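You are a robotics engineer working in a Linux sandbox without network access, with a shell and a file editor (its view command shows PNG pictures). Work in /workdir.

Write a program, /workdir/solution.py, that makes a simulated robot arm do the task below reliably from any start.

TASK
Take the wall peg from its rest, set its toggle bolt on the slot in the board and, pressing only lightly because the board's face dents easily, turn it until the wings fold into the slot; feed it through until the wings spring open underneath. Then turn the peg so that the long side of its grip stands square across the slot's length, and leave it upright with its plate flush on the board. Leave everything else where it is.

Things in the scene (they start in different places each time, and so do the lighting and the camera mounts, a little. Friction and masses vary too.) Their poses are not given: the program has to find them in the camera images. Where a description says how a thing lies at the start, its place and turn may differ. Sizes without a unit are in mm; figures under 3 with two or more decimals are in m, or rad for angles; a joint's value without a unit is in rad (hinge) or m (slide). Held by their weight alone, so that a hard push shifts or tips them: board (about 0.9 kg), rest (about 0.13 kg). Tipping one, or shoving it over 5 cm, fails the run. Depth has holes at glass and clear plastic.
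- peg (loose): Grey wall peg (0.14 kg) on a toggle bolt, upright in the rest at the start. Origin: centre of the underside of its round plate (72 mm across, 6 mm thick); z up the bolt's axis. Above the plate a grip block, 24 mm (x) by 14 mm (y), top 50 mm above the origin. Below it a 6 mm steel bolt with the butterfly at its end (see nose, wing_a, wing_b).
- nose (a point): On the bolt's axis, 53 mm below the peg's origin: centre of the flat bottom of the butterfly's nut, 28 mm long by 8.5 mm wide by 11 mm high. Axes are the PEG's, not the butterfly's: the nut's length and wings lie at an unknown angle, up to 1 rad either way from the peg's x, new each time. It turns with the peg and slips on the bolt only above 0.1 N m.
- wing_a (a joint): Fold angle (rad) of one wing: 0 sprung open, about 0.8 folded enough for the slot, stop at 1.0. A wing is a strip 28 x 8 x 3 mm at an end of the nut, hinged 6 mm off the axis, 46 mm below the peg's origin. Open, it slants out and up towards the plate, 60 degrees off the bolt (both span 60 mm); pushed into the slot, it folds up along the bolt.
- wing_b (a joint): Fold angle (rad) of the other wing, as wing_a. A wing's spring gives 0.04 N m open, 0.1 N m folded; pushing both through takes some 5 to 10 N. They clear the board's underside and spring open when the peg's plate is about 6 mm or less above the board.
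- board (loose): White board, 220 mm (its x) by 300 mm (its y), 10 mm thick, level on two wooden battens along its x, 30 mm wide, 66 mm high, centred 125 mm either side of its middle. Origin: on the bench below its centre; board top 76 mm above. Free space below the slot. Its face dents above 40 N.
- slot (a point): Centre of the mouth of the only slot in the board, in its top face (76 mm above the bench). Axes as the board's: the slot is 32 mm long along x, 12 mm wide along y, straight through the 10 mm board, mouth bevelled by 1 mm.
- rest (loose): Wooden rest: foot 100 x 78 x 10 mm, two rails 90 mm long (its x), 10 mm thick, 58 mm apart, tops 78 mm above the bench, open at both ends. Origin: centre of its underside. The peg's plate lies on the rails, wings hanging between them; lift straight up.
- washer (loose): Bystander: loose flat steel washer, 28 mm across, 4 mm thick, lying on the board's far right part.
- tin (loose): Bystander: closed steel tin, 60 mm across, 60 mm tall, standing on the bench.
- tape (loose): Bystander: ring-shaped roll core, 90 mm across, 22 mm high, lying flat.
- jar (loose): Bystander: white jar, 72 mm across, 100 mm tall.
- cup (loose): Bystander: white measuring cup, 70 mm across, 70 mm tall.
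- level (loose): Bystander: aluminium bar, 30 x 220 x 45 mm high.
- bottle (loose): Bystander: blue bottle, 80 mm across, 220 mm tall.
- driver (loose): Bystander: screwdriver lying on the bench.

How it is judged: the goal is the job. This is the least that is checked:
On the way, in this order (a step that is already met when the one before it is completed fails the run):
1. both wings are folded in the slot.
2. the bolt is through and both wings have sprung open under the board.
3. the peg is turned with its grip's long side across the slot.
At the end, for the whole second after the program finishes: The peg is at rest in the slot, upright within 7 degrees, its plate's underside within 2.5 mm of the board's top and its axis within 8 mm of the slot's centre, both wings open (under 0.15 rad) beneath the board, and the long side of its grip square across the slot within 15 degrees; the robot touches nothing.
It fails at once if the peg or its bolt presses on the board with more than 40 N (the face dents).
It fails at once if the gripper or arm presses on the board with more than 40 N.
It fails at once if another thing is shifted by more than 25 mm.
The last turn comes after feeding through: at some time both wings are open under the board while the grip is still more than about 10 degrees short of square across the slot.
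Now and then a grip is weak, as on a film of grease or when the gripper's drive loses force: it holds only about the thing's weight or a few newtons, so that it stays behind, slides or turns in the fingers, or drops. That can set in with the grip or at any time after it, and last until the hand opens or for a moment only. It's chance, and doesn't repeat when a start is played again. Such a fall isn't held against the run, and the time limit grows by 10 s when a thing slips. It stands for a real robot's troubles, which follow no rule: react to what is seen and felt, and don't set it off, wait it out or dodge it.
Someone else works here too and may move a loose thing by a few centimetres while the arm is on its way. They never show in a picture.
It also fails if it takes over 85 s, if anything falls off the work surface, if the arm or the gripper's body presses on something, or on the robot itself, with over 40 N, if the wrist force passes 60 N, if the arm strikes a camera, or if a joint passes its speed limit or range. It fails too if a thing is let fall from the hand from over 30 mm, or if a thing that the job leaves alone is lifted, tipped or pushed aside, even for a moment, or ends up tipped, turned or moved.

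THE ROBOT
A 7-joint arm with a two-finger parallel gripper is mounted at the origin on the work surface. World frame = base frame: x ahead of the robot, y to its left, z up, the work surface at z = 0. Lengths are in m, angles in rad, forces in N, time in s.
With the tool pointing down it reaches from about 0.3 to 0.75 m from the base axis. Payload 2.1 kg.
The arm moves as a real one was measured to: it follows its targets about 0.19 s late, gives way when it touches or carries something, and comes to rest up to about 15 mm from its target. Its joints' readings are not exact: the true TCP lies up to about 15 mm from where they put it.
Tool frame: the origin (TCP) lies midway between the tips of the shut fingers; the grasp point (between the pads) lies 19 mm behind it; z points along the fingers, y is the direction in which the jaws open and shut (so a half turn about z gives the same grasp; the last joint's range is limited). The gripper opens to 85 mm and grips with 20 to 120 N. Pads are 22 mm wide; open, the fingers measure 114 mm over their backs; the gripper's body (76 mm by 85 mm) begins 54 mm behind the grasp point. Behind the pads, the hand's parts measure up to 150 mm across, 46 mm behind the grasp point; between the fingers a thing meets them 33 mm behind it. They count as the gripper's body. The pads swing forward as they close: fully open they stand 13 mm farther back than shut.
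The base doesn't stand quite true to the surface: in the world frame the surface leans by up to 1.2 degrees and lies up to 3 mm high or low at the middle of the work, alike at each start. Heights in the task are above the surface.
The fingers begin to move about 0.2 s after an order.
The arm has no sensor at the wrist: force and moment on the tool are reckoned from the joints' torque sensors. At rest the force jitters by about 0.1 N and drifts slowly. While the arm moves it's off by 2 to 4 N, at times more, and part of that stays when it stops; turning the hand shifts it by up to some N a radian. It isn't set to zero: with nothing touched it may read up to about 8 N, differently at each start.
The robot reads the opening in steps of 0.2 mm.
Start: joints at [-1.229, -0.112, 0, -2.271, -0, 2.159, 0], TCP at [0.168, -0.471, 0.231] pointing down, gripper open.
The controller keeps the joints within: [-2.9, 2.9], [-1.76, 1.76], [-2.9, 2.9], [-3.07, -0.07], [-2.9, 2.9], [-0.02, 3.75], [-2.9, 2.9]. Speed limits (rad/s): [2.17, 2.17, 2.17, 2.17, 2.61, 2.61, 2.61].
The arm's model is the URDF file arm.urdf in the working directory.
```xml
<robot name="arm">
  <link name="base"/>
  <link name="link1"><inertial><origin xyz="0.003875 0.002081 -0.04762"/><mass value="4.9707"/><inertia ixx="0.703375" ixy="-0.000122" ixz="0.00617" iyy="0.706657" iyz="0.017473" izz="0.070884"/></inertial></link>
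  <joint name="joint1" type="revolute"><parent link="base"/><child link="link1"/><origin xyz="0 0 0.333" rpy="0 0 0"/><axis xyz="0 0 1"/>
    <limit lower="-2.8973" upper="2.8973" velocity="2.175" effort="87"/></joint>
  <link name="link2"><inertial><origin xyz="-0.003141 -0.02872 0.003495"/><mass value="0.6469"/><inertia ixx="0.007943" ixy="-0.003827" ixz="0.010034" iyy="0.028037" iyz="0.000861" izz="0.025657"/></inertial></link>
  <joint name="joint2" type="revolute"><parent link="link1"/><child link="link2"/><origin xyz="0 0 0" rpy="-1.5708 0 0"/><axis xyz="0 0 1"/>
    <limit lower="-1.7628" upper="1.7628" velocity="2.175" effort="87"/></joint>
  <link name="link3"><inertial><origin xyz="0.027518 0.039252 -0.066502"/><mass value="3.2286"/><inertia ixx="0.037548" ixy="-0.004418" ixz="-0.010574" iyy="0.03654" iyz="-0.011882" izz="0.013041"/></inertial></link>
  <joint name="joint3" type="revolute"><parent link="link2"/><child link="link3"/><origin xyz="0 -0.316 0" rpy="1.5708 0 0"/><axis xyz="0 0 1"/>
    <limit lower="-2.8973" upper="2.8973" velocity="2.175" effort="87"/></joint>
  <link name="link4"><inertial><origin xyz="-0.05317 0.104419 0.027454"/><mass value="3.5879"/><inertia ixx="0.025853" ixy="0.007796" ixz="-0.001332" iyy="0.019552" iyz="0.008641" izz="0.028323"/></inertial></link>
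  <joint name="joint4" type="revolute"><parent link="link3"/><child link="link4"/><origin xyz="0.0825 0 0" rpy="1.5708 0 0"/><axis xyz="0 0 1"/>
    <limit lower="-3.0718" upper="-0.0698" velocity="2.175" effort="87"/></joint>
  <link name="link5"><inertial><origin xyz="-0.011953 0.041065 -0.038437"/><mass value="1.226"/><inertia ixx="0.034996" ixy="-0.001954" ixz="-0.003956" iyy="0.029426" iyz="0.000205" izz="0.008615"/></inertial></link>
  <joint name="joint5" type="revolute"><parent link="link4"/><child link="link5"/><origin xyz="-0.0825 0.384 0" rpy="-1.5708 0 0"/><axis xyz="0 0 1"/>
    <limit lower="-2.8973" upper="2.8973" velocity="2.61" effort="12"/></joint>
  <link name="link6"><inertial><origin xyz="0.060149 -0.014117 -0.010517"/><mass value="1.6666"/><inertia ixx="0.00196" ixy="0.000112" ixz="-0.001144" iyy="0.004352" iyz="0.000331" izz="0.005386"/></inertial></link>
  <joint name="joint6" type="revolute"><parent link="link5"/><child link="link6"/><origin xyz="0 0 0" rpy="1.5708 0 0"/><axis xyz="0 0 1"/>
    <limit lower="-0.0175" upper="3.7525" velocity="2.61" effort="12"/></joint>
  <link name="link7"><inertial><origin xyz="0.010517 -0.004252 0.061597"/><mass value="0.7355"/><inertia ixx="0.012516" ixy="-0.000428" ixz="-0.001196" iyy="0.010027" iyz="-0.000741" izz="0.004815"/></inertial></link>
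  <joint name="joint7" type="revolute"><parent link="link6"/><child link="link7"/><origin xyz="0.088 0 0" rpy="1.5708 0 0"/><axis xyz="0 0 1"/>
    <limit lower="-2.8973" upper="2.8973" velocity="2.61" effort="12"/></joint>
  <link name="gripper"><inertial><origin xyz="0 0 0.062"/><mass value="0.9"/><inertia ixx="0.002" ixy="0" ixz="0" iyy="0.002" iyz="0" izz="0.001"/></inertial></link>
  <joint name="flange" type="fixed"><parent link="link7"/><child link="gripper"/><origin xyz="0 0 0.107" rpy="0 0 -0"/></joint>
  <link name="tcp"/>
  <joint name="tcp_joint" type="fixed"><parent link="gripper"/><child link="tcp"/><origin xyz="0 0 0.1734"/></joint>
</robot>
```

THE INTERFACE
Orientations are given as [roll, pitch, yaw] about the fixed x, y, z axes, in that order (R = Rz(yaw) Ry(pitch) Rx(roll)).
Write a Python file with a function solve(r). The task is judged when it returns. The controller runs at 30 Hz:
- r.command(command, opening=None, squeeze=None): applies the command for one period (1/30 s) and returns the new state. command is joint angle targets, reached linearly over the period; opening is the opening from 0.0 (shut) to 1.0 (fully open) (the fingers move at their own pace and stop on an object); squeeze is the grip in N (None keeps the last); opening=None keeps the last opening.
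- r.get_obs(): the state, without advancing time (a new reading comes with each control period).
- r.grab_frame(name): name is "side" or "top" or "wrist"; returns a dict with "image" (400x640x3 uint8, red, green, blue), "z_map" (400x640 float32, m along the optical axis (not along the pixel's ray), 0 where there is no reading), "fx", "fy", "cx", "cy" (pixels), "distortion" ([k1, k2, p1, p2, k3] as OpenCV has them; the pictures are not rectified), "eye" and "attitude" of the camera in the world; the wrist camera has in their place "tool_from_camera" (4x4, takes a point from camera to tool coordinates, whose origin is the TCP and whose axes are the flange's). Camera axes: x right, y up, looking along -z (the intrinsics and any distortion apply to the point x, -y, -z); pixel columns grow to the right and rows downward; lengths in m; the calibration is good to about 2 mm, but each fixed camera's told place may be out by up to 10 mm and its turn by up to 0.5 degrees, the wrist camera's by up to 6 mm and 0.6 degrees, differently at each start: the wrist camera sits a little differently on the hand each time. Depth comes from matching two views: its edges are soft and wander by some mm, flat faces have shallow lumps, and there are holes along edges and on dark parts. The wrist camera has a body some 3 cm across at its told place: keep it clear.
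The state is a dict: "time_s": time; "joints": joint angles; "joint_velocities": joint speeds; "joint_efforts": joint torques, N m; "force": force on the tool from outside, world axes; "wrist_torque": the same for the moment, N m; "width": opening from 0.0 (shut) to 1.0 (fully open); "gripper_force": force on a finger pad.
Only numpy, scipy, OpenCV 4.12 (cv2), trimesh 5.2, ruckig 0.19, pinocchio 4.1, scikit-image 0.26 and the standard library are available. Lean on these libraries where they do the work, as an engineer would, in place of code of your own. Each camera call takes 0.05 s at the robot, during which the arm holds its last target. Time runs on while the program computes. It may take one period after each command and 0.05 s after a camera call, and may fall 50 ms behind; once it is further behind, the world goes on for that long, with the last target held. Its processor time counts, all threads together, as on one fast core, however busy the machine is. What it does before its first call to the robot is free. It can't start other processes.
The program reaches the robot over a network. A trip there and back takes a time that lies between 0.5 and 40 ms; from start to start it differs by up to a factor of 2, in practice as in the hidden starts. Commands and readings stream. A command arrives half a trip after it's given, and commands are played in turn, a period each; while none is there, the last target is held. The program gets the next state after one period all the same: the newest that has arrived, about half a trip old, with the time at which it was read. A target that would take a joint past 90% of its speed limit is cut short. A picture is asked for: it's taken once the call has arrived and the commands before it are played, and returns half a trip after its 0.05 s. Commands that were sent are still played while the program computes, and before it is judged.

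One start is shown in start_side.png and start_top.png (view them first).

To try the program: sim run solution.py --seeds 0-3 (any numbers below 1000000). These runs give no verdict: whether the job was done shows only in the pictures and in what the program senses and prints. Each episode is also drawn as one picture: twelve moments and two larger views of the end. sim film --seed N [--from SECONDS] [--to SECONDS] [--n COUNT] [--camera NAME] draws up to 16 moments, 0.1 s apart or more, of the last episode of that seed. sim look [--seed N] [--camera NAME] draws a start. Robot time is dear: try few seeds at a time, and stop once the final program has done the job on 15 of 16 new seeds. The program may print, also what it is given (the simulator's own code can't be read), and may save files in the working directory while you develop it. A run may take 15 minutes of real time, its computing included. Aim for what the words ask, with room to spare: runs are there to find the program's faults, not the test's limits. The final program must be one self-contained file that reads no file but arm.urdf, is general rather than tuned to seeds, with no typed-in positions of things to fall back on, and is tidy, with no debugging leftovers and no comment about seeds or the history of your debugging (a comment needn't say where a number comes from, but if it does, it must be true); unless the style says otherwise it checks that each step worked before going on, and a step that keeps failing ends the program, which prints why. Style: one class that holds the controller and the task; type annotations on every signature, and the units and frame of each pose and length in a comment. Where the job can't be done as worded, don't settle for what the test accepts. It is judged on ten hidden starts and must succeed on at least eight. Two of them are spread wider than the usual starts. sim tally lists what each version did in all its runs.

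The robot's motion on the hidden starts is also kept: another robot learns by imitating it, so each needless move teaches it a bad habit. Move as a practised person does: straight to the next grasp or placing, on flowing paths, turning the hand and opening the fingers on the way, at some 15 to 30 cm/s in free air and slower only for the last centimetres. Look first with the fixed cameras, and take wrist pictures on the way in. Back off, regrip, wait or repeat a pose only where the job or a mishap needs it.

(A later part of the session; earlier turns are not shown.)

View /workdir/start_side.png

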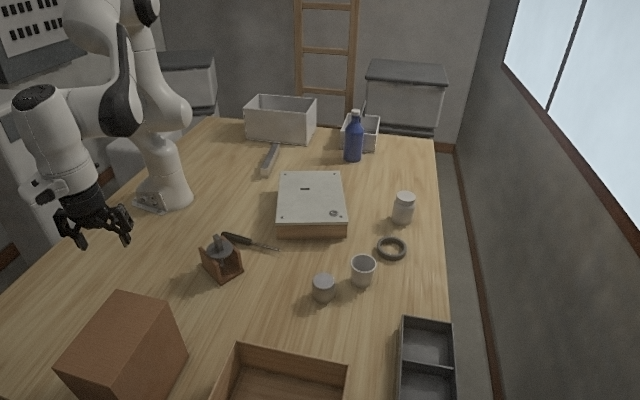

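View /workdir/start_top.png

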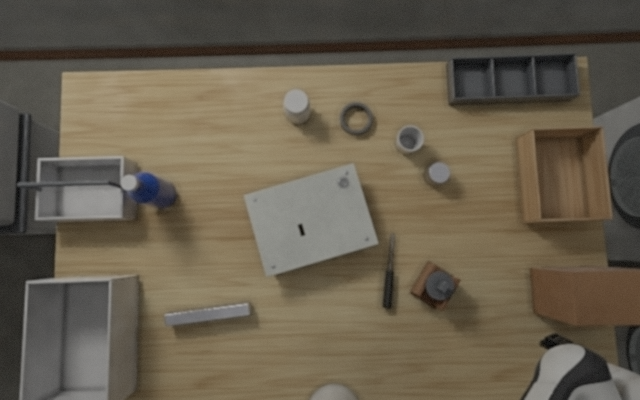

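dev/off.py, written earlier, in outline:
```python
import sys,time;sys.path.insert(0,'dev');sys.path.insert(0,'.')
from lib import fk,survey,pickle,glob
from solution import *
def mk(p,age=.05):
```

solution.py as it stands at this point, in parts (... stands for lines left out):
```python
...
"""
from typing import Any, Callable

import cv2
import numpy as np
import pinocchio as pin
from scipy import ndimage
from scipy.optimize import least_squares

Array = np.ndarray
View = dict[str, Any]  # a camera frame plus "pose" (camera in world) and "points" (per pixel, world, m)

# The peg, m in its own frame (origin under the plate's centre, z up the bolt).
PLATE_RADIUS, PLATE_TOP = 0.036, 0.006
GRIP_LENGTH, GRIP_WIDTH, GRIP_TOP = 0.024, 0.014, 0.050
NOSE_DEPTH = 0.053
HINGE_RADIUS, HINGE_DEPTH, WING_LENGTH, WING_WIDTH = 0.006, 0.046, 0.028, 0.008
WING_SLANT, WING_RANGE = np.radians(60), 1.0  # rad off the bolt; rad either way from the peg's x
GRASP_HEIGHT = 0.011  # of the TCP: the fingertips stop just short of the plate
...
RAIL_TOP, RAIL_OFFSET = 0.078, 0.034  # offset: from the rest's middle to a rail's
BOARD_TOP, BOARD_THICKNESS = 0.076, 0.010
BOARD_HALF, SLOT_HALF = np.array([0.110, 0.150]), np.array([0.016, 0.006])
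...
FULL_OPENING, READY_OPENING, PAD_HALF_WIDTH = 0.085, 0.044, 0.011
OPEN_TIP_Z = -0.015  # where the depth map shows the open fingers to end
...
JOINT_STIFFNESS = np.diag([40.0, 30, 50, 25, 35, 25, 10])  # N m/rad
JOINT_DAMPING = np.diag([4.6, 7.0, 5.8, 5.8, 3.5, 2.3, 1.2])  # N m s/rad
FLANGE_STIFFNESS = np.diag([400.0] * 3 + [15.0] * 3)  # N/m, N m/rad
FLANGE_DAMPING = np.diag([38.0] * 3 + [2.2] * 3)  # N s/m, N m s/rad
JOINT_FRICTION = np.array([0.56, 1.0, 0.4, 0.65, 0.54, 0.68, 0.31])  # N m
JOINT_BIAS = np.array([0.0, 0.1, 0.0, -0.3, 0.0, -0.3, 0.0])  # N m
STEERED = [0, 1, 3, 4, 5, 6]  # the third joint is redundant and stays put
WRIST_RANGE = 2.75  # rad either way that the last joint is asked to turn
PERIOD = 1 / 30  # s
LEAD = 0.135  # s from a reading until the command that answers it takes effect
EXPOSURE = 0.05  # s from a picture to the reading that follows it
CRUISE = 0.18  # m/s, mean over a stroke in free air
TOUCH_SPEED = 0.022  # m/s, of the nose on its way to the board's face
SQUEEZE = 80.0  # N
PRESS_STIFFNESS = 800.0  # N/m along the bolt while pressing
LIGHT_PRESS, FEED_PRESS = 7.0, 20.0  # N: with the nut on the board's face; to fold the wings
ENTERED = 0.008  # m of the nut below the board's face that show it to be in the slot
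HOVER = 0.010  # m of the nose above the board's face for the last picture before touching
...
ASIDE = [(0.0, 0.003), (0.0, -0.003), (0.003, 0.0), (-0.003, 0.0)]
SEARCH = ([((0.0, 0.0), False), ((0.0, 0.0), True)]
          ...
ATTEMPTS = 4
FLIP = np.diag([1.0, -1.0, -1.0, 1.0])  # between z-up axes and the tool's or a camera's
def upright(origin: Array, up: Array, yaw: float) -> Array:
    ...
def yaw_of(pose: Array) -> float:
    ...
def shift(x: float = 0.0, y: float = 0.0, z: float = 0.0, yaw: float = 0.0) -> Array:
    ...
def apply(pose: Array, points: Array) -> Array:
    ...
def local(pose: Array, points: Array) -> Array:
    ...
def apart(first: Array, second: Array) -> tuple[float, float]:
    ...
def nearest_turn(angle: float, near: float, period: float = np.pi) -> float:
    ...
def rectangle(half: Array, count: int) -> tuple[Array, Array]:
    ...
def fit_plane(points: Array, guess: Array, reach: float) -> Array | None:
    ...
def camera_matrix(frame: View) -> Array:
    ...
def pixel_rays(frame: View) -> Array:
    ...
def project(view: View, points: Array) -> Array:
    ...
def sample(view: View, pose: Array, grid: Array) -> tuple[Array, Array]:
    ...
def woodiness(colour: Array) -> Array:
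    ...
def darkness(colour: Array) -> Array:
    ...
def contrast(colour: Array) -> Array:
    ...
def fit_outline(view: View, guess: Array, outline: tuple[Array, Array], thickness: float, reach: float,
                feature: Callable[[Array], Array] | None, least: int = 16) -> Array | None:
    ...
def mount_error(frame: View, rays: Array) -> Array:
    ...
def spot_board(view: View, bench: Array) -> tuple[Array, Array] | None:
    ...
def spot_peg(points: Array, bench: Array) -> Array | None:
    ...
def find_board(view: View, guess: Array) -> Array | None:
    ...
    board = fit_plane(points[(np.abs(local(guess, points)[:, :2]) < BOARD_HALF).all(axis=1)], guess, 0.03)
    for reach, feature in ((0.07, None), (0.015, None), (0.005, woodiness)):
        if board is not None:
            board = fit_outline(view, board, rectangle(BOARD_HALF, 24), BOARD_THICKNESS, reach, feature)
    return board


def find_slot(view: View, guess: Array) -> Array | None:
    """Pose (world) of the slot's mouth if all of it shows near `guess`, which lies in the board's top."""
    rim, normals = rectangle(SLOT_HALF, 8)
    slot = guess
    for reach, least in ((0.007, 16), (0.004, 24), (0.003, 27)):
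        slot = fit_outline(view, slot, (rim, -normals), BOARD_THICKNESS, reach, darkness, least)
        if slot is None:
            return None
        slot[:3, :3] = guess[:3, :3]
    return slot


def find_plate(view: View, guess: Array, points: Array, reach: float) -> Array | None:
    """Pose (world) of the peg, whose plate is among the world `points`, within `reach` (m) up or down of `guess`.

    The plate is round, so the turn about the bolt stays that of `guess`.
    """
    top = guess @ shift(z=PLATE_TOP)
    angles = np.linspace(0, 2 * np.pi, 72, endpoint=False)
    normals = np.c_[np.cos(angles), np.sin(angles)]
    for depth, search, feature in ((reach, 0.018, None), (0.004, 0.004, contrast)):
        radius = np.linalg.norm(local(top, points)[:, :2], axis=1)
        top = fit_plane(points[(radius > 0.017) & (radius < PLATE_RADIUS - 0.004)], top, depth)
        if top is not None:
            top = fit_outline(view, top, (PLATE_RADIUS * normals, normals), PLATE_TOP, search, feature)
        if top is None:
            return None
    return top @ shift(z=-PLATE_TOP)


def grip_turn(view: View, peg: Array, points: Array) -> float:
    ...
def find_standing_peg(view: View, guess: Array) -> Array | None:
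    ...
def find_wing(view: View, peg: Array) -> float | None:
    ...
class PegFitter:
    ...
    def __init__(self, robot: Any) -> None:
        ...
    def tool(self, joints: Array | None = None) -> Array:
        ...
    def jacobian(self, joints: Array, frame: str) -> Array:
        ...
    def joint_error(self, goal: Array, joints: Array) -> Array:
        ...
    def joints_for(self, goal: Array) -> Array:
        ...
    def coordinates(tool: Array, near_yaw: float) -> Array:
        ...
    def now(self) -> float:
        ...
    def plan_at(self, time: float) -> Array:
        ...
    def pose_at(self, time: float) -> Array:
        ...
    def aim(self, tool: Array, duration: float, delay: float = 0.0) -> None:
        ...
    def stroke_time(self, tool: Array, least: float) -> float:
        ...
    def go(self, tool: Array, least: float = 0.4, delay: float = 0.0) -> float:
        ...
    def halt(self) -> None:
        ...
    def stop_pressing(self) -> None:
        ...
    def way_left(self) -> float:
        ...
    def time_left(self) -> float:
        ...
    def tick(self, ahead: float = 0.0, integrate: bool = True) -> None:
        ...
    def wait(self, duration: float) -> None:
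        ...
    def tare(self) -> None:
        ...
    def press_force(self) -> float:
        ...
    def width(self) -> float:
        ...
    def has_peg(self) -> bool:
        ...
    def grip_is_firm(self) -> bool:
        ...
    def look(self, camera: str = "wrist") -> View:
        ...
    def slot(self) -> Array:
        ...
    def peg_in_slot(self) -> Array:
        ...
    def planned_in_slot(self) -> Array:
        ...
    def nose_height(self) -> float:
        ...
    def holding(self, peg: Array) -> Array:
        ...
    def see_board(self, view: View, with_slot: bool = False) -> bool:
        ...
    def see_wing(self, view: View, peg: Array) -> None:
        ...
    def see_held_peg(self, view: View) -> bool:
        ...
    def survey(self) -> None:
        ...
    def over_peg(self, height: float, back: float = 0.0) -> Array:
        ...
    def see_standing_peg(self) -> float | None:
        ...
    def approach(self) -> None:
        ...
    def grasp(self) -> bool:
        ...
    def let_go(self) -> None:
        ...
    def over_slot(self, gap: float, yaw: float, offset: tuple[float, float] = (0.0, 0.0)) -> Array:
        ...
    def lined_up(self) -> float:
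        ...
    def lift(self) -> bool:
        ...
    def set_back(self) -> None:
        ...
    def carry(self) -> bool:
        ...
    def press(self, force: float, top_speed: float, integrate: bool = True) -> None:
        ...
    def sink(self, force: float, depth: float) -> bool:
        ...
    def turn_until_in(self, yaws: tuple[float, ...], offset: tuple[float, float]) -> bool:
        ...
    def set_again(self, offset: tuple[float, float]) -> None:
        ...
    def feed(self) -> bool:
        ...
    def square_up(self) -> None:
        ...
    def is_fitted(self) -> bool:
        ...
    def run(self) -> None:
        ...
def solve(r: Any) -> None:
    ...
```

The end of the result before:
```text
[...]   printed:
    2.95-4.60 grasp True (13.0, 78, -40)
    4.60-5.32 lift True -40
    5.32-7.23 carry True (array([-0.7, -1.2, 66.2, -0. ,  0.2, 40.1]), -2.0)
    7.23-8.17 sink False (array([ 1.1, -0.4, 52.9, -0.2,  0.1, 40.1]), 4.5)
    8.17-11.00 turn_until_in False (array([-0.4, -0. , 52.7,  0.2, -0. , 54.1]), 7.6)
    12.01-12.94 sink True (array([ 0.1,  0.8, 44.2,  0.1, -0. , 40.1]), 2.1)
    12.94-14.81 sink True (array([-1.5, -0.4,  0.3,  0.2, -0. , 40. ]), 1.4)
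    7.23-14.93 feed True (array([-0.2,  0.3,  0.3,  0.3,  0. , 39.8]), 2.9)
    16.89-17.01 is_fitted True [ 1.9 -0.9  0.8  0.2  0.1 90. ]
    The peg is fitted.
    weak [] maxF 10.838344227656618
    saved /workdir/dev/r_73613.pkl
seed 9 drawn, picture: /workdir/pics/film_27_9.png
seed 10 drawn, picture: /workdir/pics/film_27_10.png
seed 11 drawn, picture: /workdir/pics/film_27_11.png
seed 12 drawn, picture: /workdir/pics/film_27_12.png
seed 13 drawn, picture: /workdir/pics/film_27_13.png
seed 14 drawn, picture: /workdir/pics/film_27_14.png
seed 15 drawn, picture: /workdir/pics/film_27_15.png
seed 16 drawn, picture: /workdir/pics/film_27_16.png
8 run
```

```bash
cd /workdir; cat > dev/off5.py <<'E'
from off import *
import solution
rows=[]
for f in sys.argv[1:]:
    log,pics,refs,notes=pickle.load(open(f,'rb'));print(f)
    me=mount_error(pics[0],pixel_rays(pics[0]));t=dict(pics[1]);t['pose']=pin.SE3(pin.rpy.rpyToMatrix(t['attitude']),t['eye']).homogeneous
    t['points']=apply(t['pose'],pixel_rays(t)*np.where(t['z_map']>0,t['z_map'],np.nan)[...,None]).astype('f4');t['image']=t['image'].astype('f4')
    r=np.linalg.norm(t['points'][...,:2],axis=-1);t['points'][(r<.2)|(r>.95)]=np.nan;P=t['points'][np.isfinite(t['points'][...,0])];be=fit_plane(P[::10],np.eye(4),.04)
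    B,so=spot_board(t,be);pg=spot_peg(P,be);print(' top',ds(pg),ds(B),so[:2,3]*1e3);ims=[]
    for p in pics[2:10]:
        p['tool_from_camera']=shift(*-me)@p['tool_from_camera'];v=mk(p);ims.append(cv2.resize(p['image'][...,::-1],None,fx=.75,fy=.75));print(' %.2f'%p['o']['time_s'],end=' ')
        if p['o']['width']>.3:
            q=find_standing_peg(v,pg);w=None if q is None else find_wing(v,q);print('peg',None if q is None else ds(q),w and round(np.degrees(w)));pg=pg if q is None else q;continue
        b=find_board(v,B)
        if b is None:print('noboard');continue
        B=b;S=find_slot(v,B@so);print(ds(B@shift(-.02,.03)),None if S is None else local(B,S[:3,3])[:2]*1e3)
    rows.append(np.hstack((ims[:2]+ims[3:])[:4]))
cv2.imwrite('dev/a.png',np.vstack(rows))
E
python dev/off5.py dev/r_55548.pkl dev/r_15860.pkl dev/r_73613.pkl dev/r_56979.pkl
```

View /workdir/dev/a.png

```text
dev/r_55548.pkl
 top [ 375.21 -266.07   75.67   -0.11   -0.29  -50.  ] [421.35  31.11  75.27  -0.11  -0.29 -18.64] [-16.  30.]
 1.71 peg None None
 1.88 peg [ 390.78 -275.45   82.97   -1.49    0.49  -46.01] 3
 2.33 peg [ 392.28 -277.42   80.99   -1.99    0.64  -46.01] 2
 4.38 noboard
 5.27 [434.48  60.65  81.24  -2.09  -0.17 -18.89] None
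 5.48 [436.94  62.8   81.76  -2.17  -0.41 -18.87] None
 6.33 [436.79  62.58  80.71  -2.2   -0.64 -19.14] None
 10.25 [435.75  62.69  80.59  -2.02  -0.7  -19.1 ] None
dev/r_15860.pkl
 top [ 423.94 -215.78   81.29   -0.18   -0.55   -6.  ] [657.46 277.72  84.73  -0.18  -0.55 -18.82] [-20.  28.]
 1.93 peg None None
 2.08 peg [ 435.29 -232.03   85.18   -2.05    1.03   -6.01] -32
 2.36 peg [ 435.54 -233.23   84.34   -2.1     0.93   -9.01] None
 4.41 noboard
 6.33 [662.89 301.44  89.42  -2.57  -0.03 -18.59] [-19.38  36.01]
 6.62 [663.71 302.61  88.85  -2.6   -0.09 -18.74] None
 7.47 [662.07 303.02  88.25  -2.7   -0.14 -18.63] None
 11.39 [661.44 303.15  87.99  -2.67  -0.28 -18.59] None
dev/r_73613.pkl
 top [ 651.26 -175.16   80.52   -0.41   -0.05   37.  ] [513.46  89.24  77.78  -0.41  -0.05  -5.93] [-18.  28.]
 2.82 peg [ 666.91 -176.68   86.16   -1.71    0.29   36.  ] -40
 3.27 peg [ 667.21 -175.35   85.68   -1.89    0.49   34.99] None
 5.32 [513.98 116.34  77.28  -1.66   0.52  -6.46] None
 6.17 [515.65 119.88  81.41  -1.85  -0.02  -6.55] None
 6.38 [515.6  121.71  82.58  -1.89  -0.24  -6.54] None
 7.23 [516.04 123.37  83.02  -1.96  -0.47  -6.58] None
 11.11 [515.32 123.3   82.96  -1.82  -0.47  -6.52] None
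 14.93 [514.55 123.43  82.71  -1.94  -0.48  -6.44] None
dev/r_56979.pkl
 top [ 635.1  -177.15   89.81   -0.81   -0.4   -41.  ] [607.46 168.25  89.86  -0.81  -0.4  -10.09] [-20.  30.]
 2.87 peg [ 640.28 -193.12   87.19   -1.55    0.44  -40.01] -43
 3.27 peg [ 639.83 -193.38   86.35   -1.74    0.57  -41.01] None
 3.49 peg [ 640.53 -195.11   85.28   -1.7     0.21  -42.  ] None
 5.53 noboard
 6.64 [597.5  188.01  84.35  -1.57  -0.07 -10.07] [-20.42  29.82]
 6.86 [595.92 190.93  84.7   -1.51  -0.13  -9.68] None
 7.70 [596.89 190.04  84.87  -1.55  -0.15  -9.99] None
 11.91 [595.65 190.95  84.58  -1.56  -0.29  -9.79] None
```

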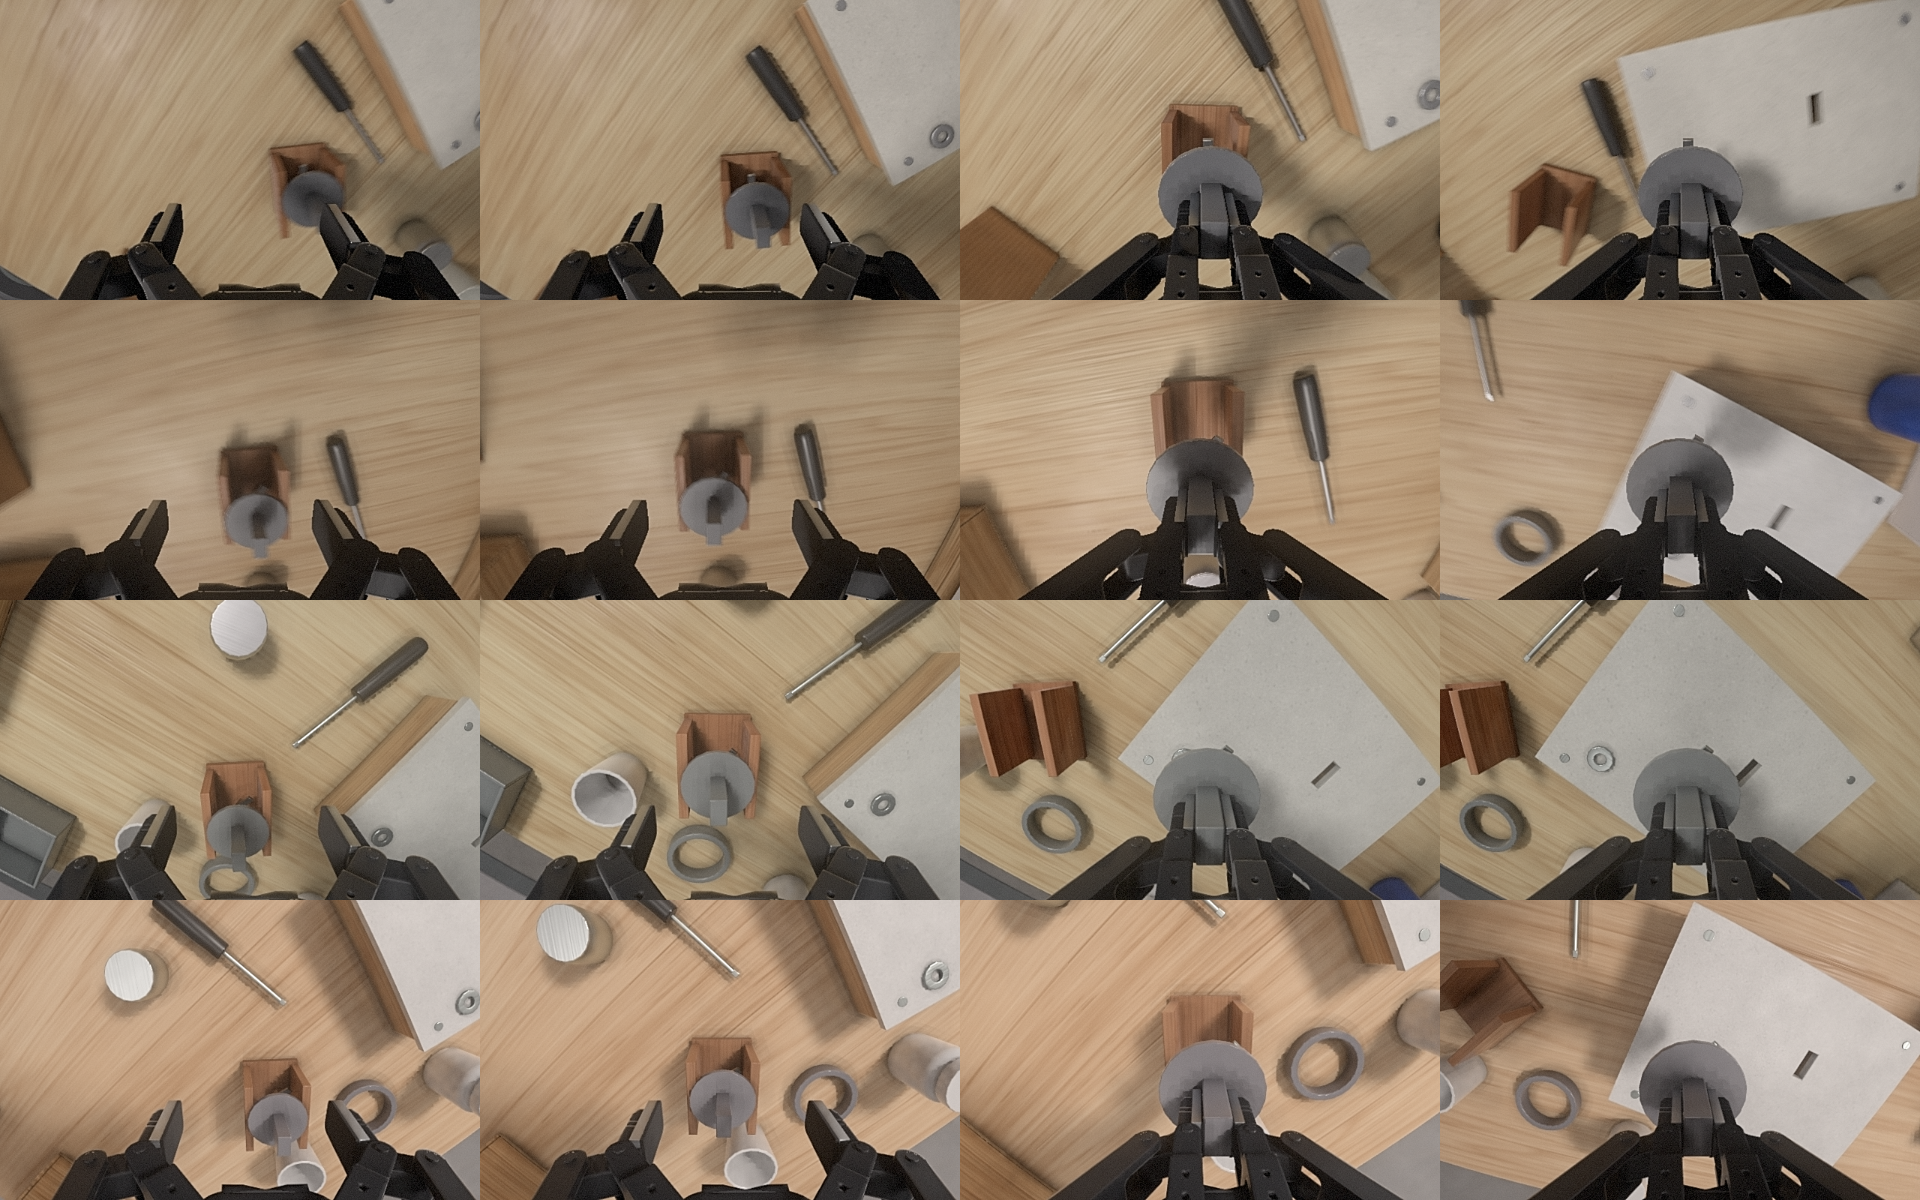

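```bash
cd /workdir; python - <<'E'
s=open('solution.py').read()
a=s.index("def find_slot");b=s.index("def find_plate")
s=s[:a]+'''def find_slot(view: View, guess: Array) -> Array:
    """Pose (world) of the slot's mouth, within a few mm of `guess`, which lies in the board's top.

    Fits a blurred picture of the slot: the view through it, and the two walls that face the camera.
    """
    x, y = (np.arange(-half - 0.012, half + 0.0125, 0.001) for half in SLOT_HALF)
    colour, _ = sample(view, guess, np.dstack([*np.meshgrid(x, y), np.zeros((len(y), len(x)))]))
    brightness = colour.mean(axis=-1).ravel()
    eye = local(guess, view["pose"][:3, 3])
    parallax = eye[:2] * BOARD_THICKNESS / (eye[2] + BOARD_THICKNESS)  # of the slot's lower opening

    def misfit(place_and_blur: Array) -> Array:
        mouth, through = [], []
        for steps, half, lower, place, blur in zip((x, y), SLOT_HALF, parallax, *place_and_blur.reshape(2, 2)):
            mouth.append(ndtr((steps - place + half) / blur) - ndtr((steps - place - half) / blur))
            through.append(ndtr((steps - place + half - max(lower, 0)) / blur)
                           - ndtr((steps - place - half - min(lower, 0)) / blur))
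        parts = np.column_stack([np.outer(mouth[1], mouth[0]).ravel(), np.outer(through[1], through[0]).ravel()])
        return parts @ nnls(parts, np.median(brightness) - brightness)[0] + brightness - np.median(brightness)

    fit = least_squares(misfit, [0.0, 0.0, 0.002, 0.002], x_scale=1e-3, ftol=1e-4)
    return guess @ shift(*fit.x[:2])


'''+s[b:]
s=s.replace("from scipy.optimize import least_squares","from scipy.optimize import least_squares, nnls\nfrom scipy.special import ndtr")
open('solution.py','w').write(s)
E
cat > dev/off6.py <<'E'
from off import *
def top(p):
    t=dict(p);t['pose']=pin.SE3(pin.rpy.rpyToMatrix(t['attitude']),t['eye']).homogeneous
    t['points']=apply(t['pose'],pixel_rays(t)*np.where(t['z_map']>0,t['z_map'],np.nan)[...,None]).astype('f4');t['image']=t['image'].astype('f4')
    r=np.linalg.norm(t['points'][...,:2],axis=-1);t['points'][(r<.2)|(r>.95)]=np.nan;P=t['points'][np.isfinite(t['points'][...,0])];be=fit_plane(P[::10],np.eye(4),.04)
    return t,P,be
if __name__=='__main__':
  E=[];Wr=[]
  for f in sorted(glob.glob('dev/r_*.pkl')):
    log,pics,refs,notes=pickle.load(open(f,'rb'))
    t,P,be=top(pics[1]);B0,so=spot_board(t,be);o=[]
    for feat in(woodiness,lambda c:-c[...,2],contrast):
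        B=B0
        for reach in(.012,.008):B=fit_outline(t,B,rectangle(BOARD_HALF,40),.01,reach,feat) if B is not None else None
        if B is None:o+=[np.nan]*2;continue
        t0=time.process_time();S=find_slot(t,B@shift(*local(B,(B0@so)[:3,3])[:2]));t0=time.process_time()-t0;o+=list(local(B,S[:3,3])[:2]*1e3-[-20,30])
    E.append(o);w=[];B=B0
    for p in pics[2:9]:
        if p['o']['width']>.3:continue
        v=mk(p);b=find_board(v,B)
        if b is None:continue
        B=b;d=np.linalg.norm((B@shift(-.02,.03))[:2,3]-v['tool'][:2,3])
        if .11<d<.2:w+=list(local(B,find_slot(v,B@shift(-.019,.029))[:3,3])[:2]*1e3-[-20,30]);Wr.append(w[-2:])
    print(f,np.array(o),np.array(w),'%.0fms'%(t0*1e3))
  print(np.nanmean(E,0),np.nanstd(E,0),np.mean(Wr,0),np.std(Wr,0))
E
OMP_NUM_THREADS=1 python dev/off6.py
```

```text
dev/r_02436.pkl [ 0.76 -0.25  0.83 -0.18  0.83 -0.18] [-0.15 -0.36] 5ms
dev/r_11368.pkl [-0.33  1.2  -0.15  0.78 -0.08  0.77] [-0.97  0.02] 6ms
dev/r_15860.pkl [ 1.37 -0.13  0.75 -0.17  0.68 -0.09] [0.06 1.32] 5ms
dev/r_25756.pkl [ 1.67 -0.68  0.75 -0.3   0.72 -0.27] [-0.09 -0.63] 7ms
dev/r_29083.pkl [-0.22  2.1   0.25  1.38  0.24  1.33] [-0.98  0.01] 6ms
dev/r_42200.pkl [-0.02 -0.02  0.22 -0.1   0.23 -0.04] [-0.71  0.23] 6ms
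dev/r_45056.pkl [0.77 1.54 0.29 0.98 0.32 0.93] [-0.03 -0.39] 5ms
dev/r_46929.pkl [1.39 1.08 0.01 1.34 0.18 1.31] [-1.24  0.64] 5ms
dev/r_55548.pkl [ 0.12 -0.21  0.47 -0.    0.54 -0.05] [-0.25  1.98] 6ms
dev/r_56979.pkl [0.45 1.41 0.71 0.89 0.64 0.88] [-0.43 -0.15] 6ms
dev/r_57638.pkl [0.18 0.31 0.17 0.21 0.25 0.19] [-0.68 -0.31] 6ms
dev/r_61093.pkl [-0.17  0.91  0.11  0.46  0.15  0.48] [-915.1     2.23] 6ms
dev/r_70181.pkl [1.1  1.   0.92 0.65 0.76 0.58] [0.04 0.02] 6ms
dev/r_73613.pkl [ 0.03 -1.08 -0.19 -0.46 -0.12 -0.4 ] [-0.35 -0.69] 6ms
dev/r_75045.pkl [-0.2   0.77  0.27  0.6   0.28  0.6 ] [-0.72  0.05] 6ms
dev/r_97485.pkl [-0.84  1.84 -0.11  1.11 -0.04  1.09] [-0.88 -0.06] 5ms
dev/r_99379.pkl [ 0.89 -0.48  0.5  -0.22  0.42 -0.26] [-0.04 -0.57] 6ms
[0.41 0.55 0.34 0.41 0.35 0.4 ] [0.69 0.91 0.35 0.59 0.29 0.57] [-54.27   0.2 ] [215.21   0.84]
```

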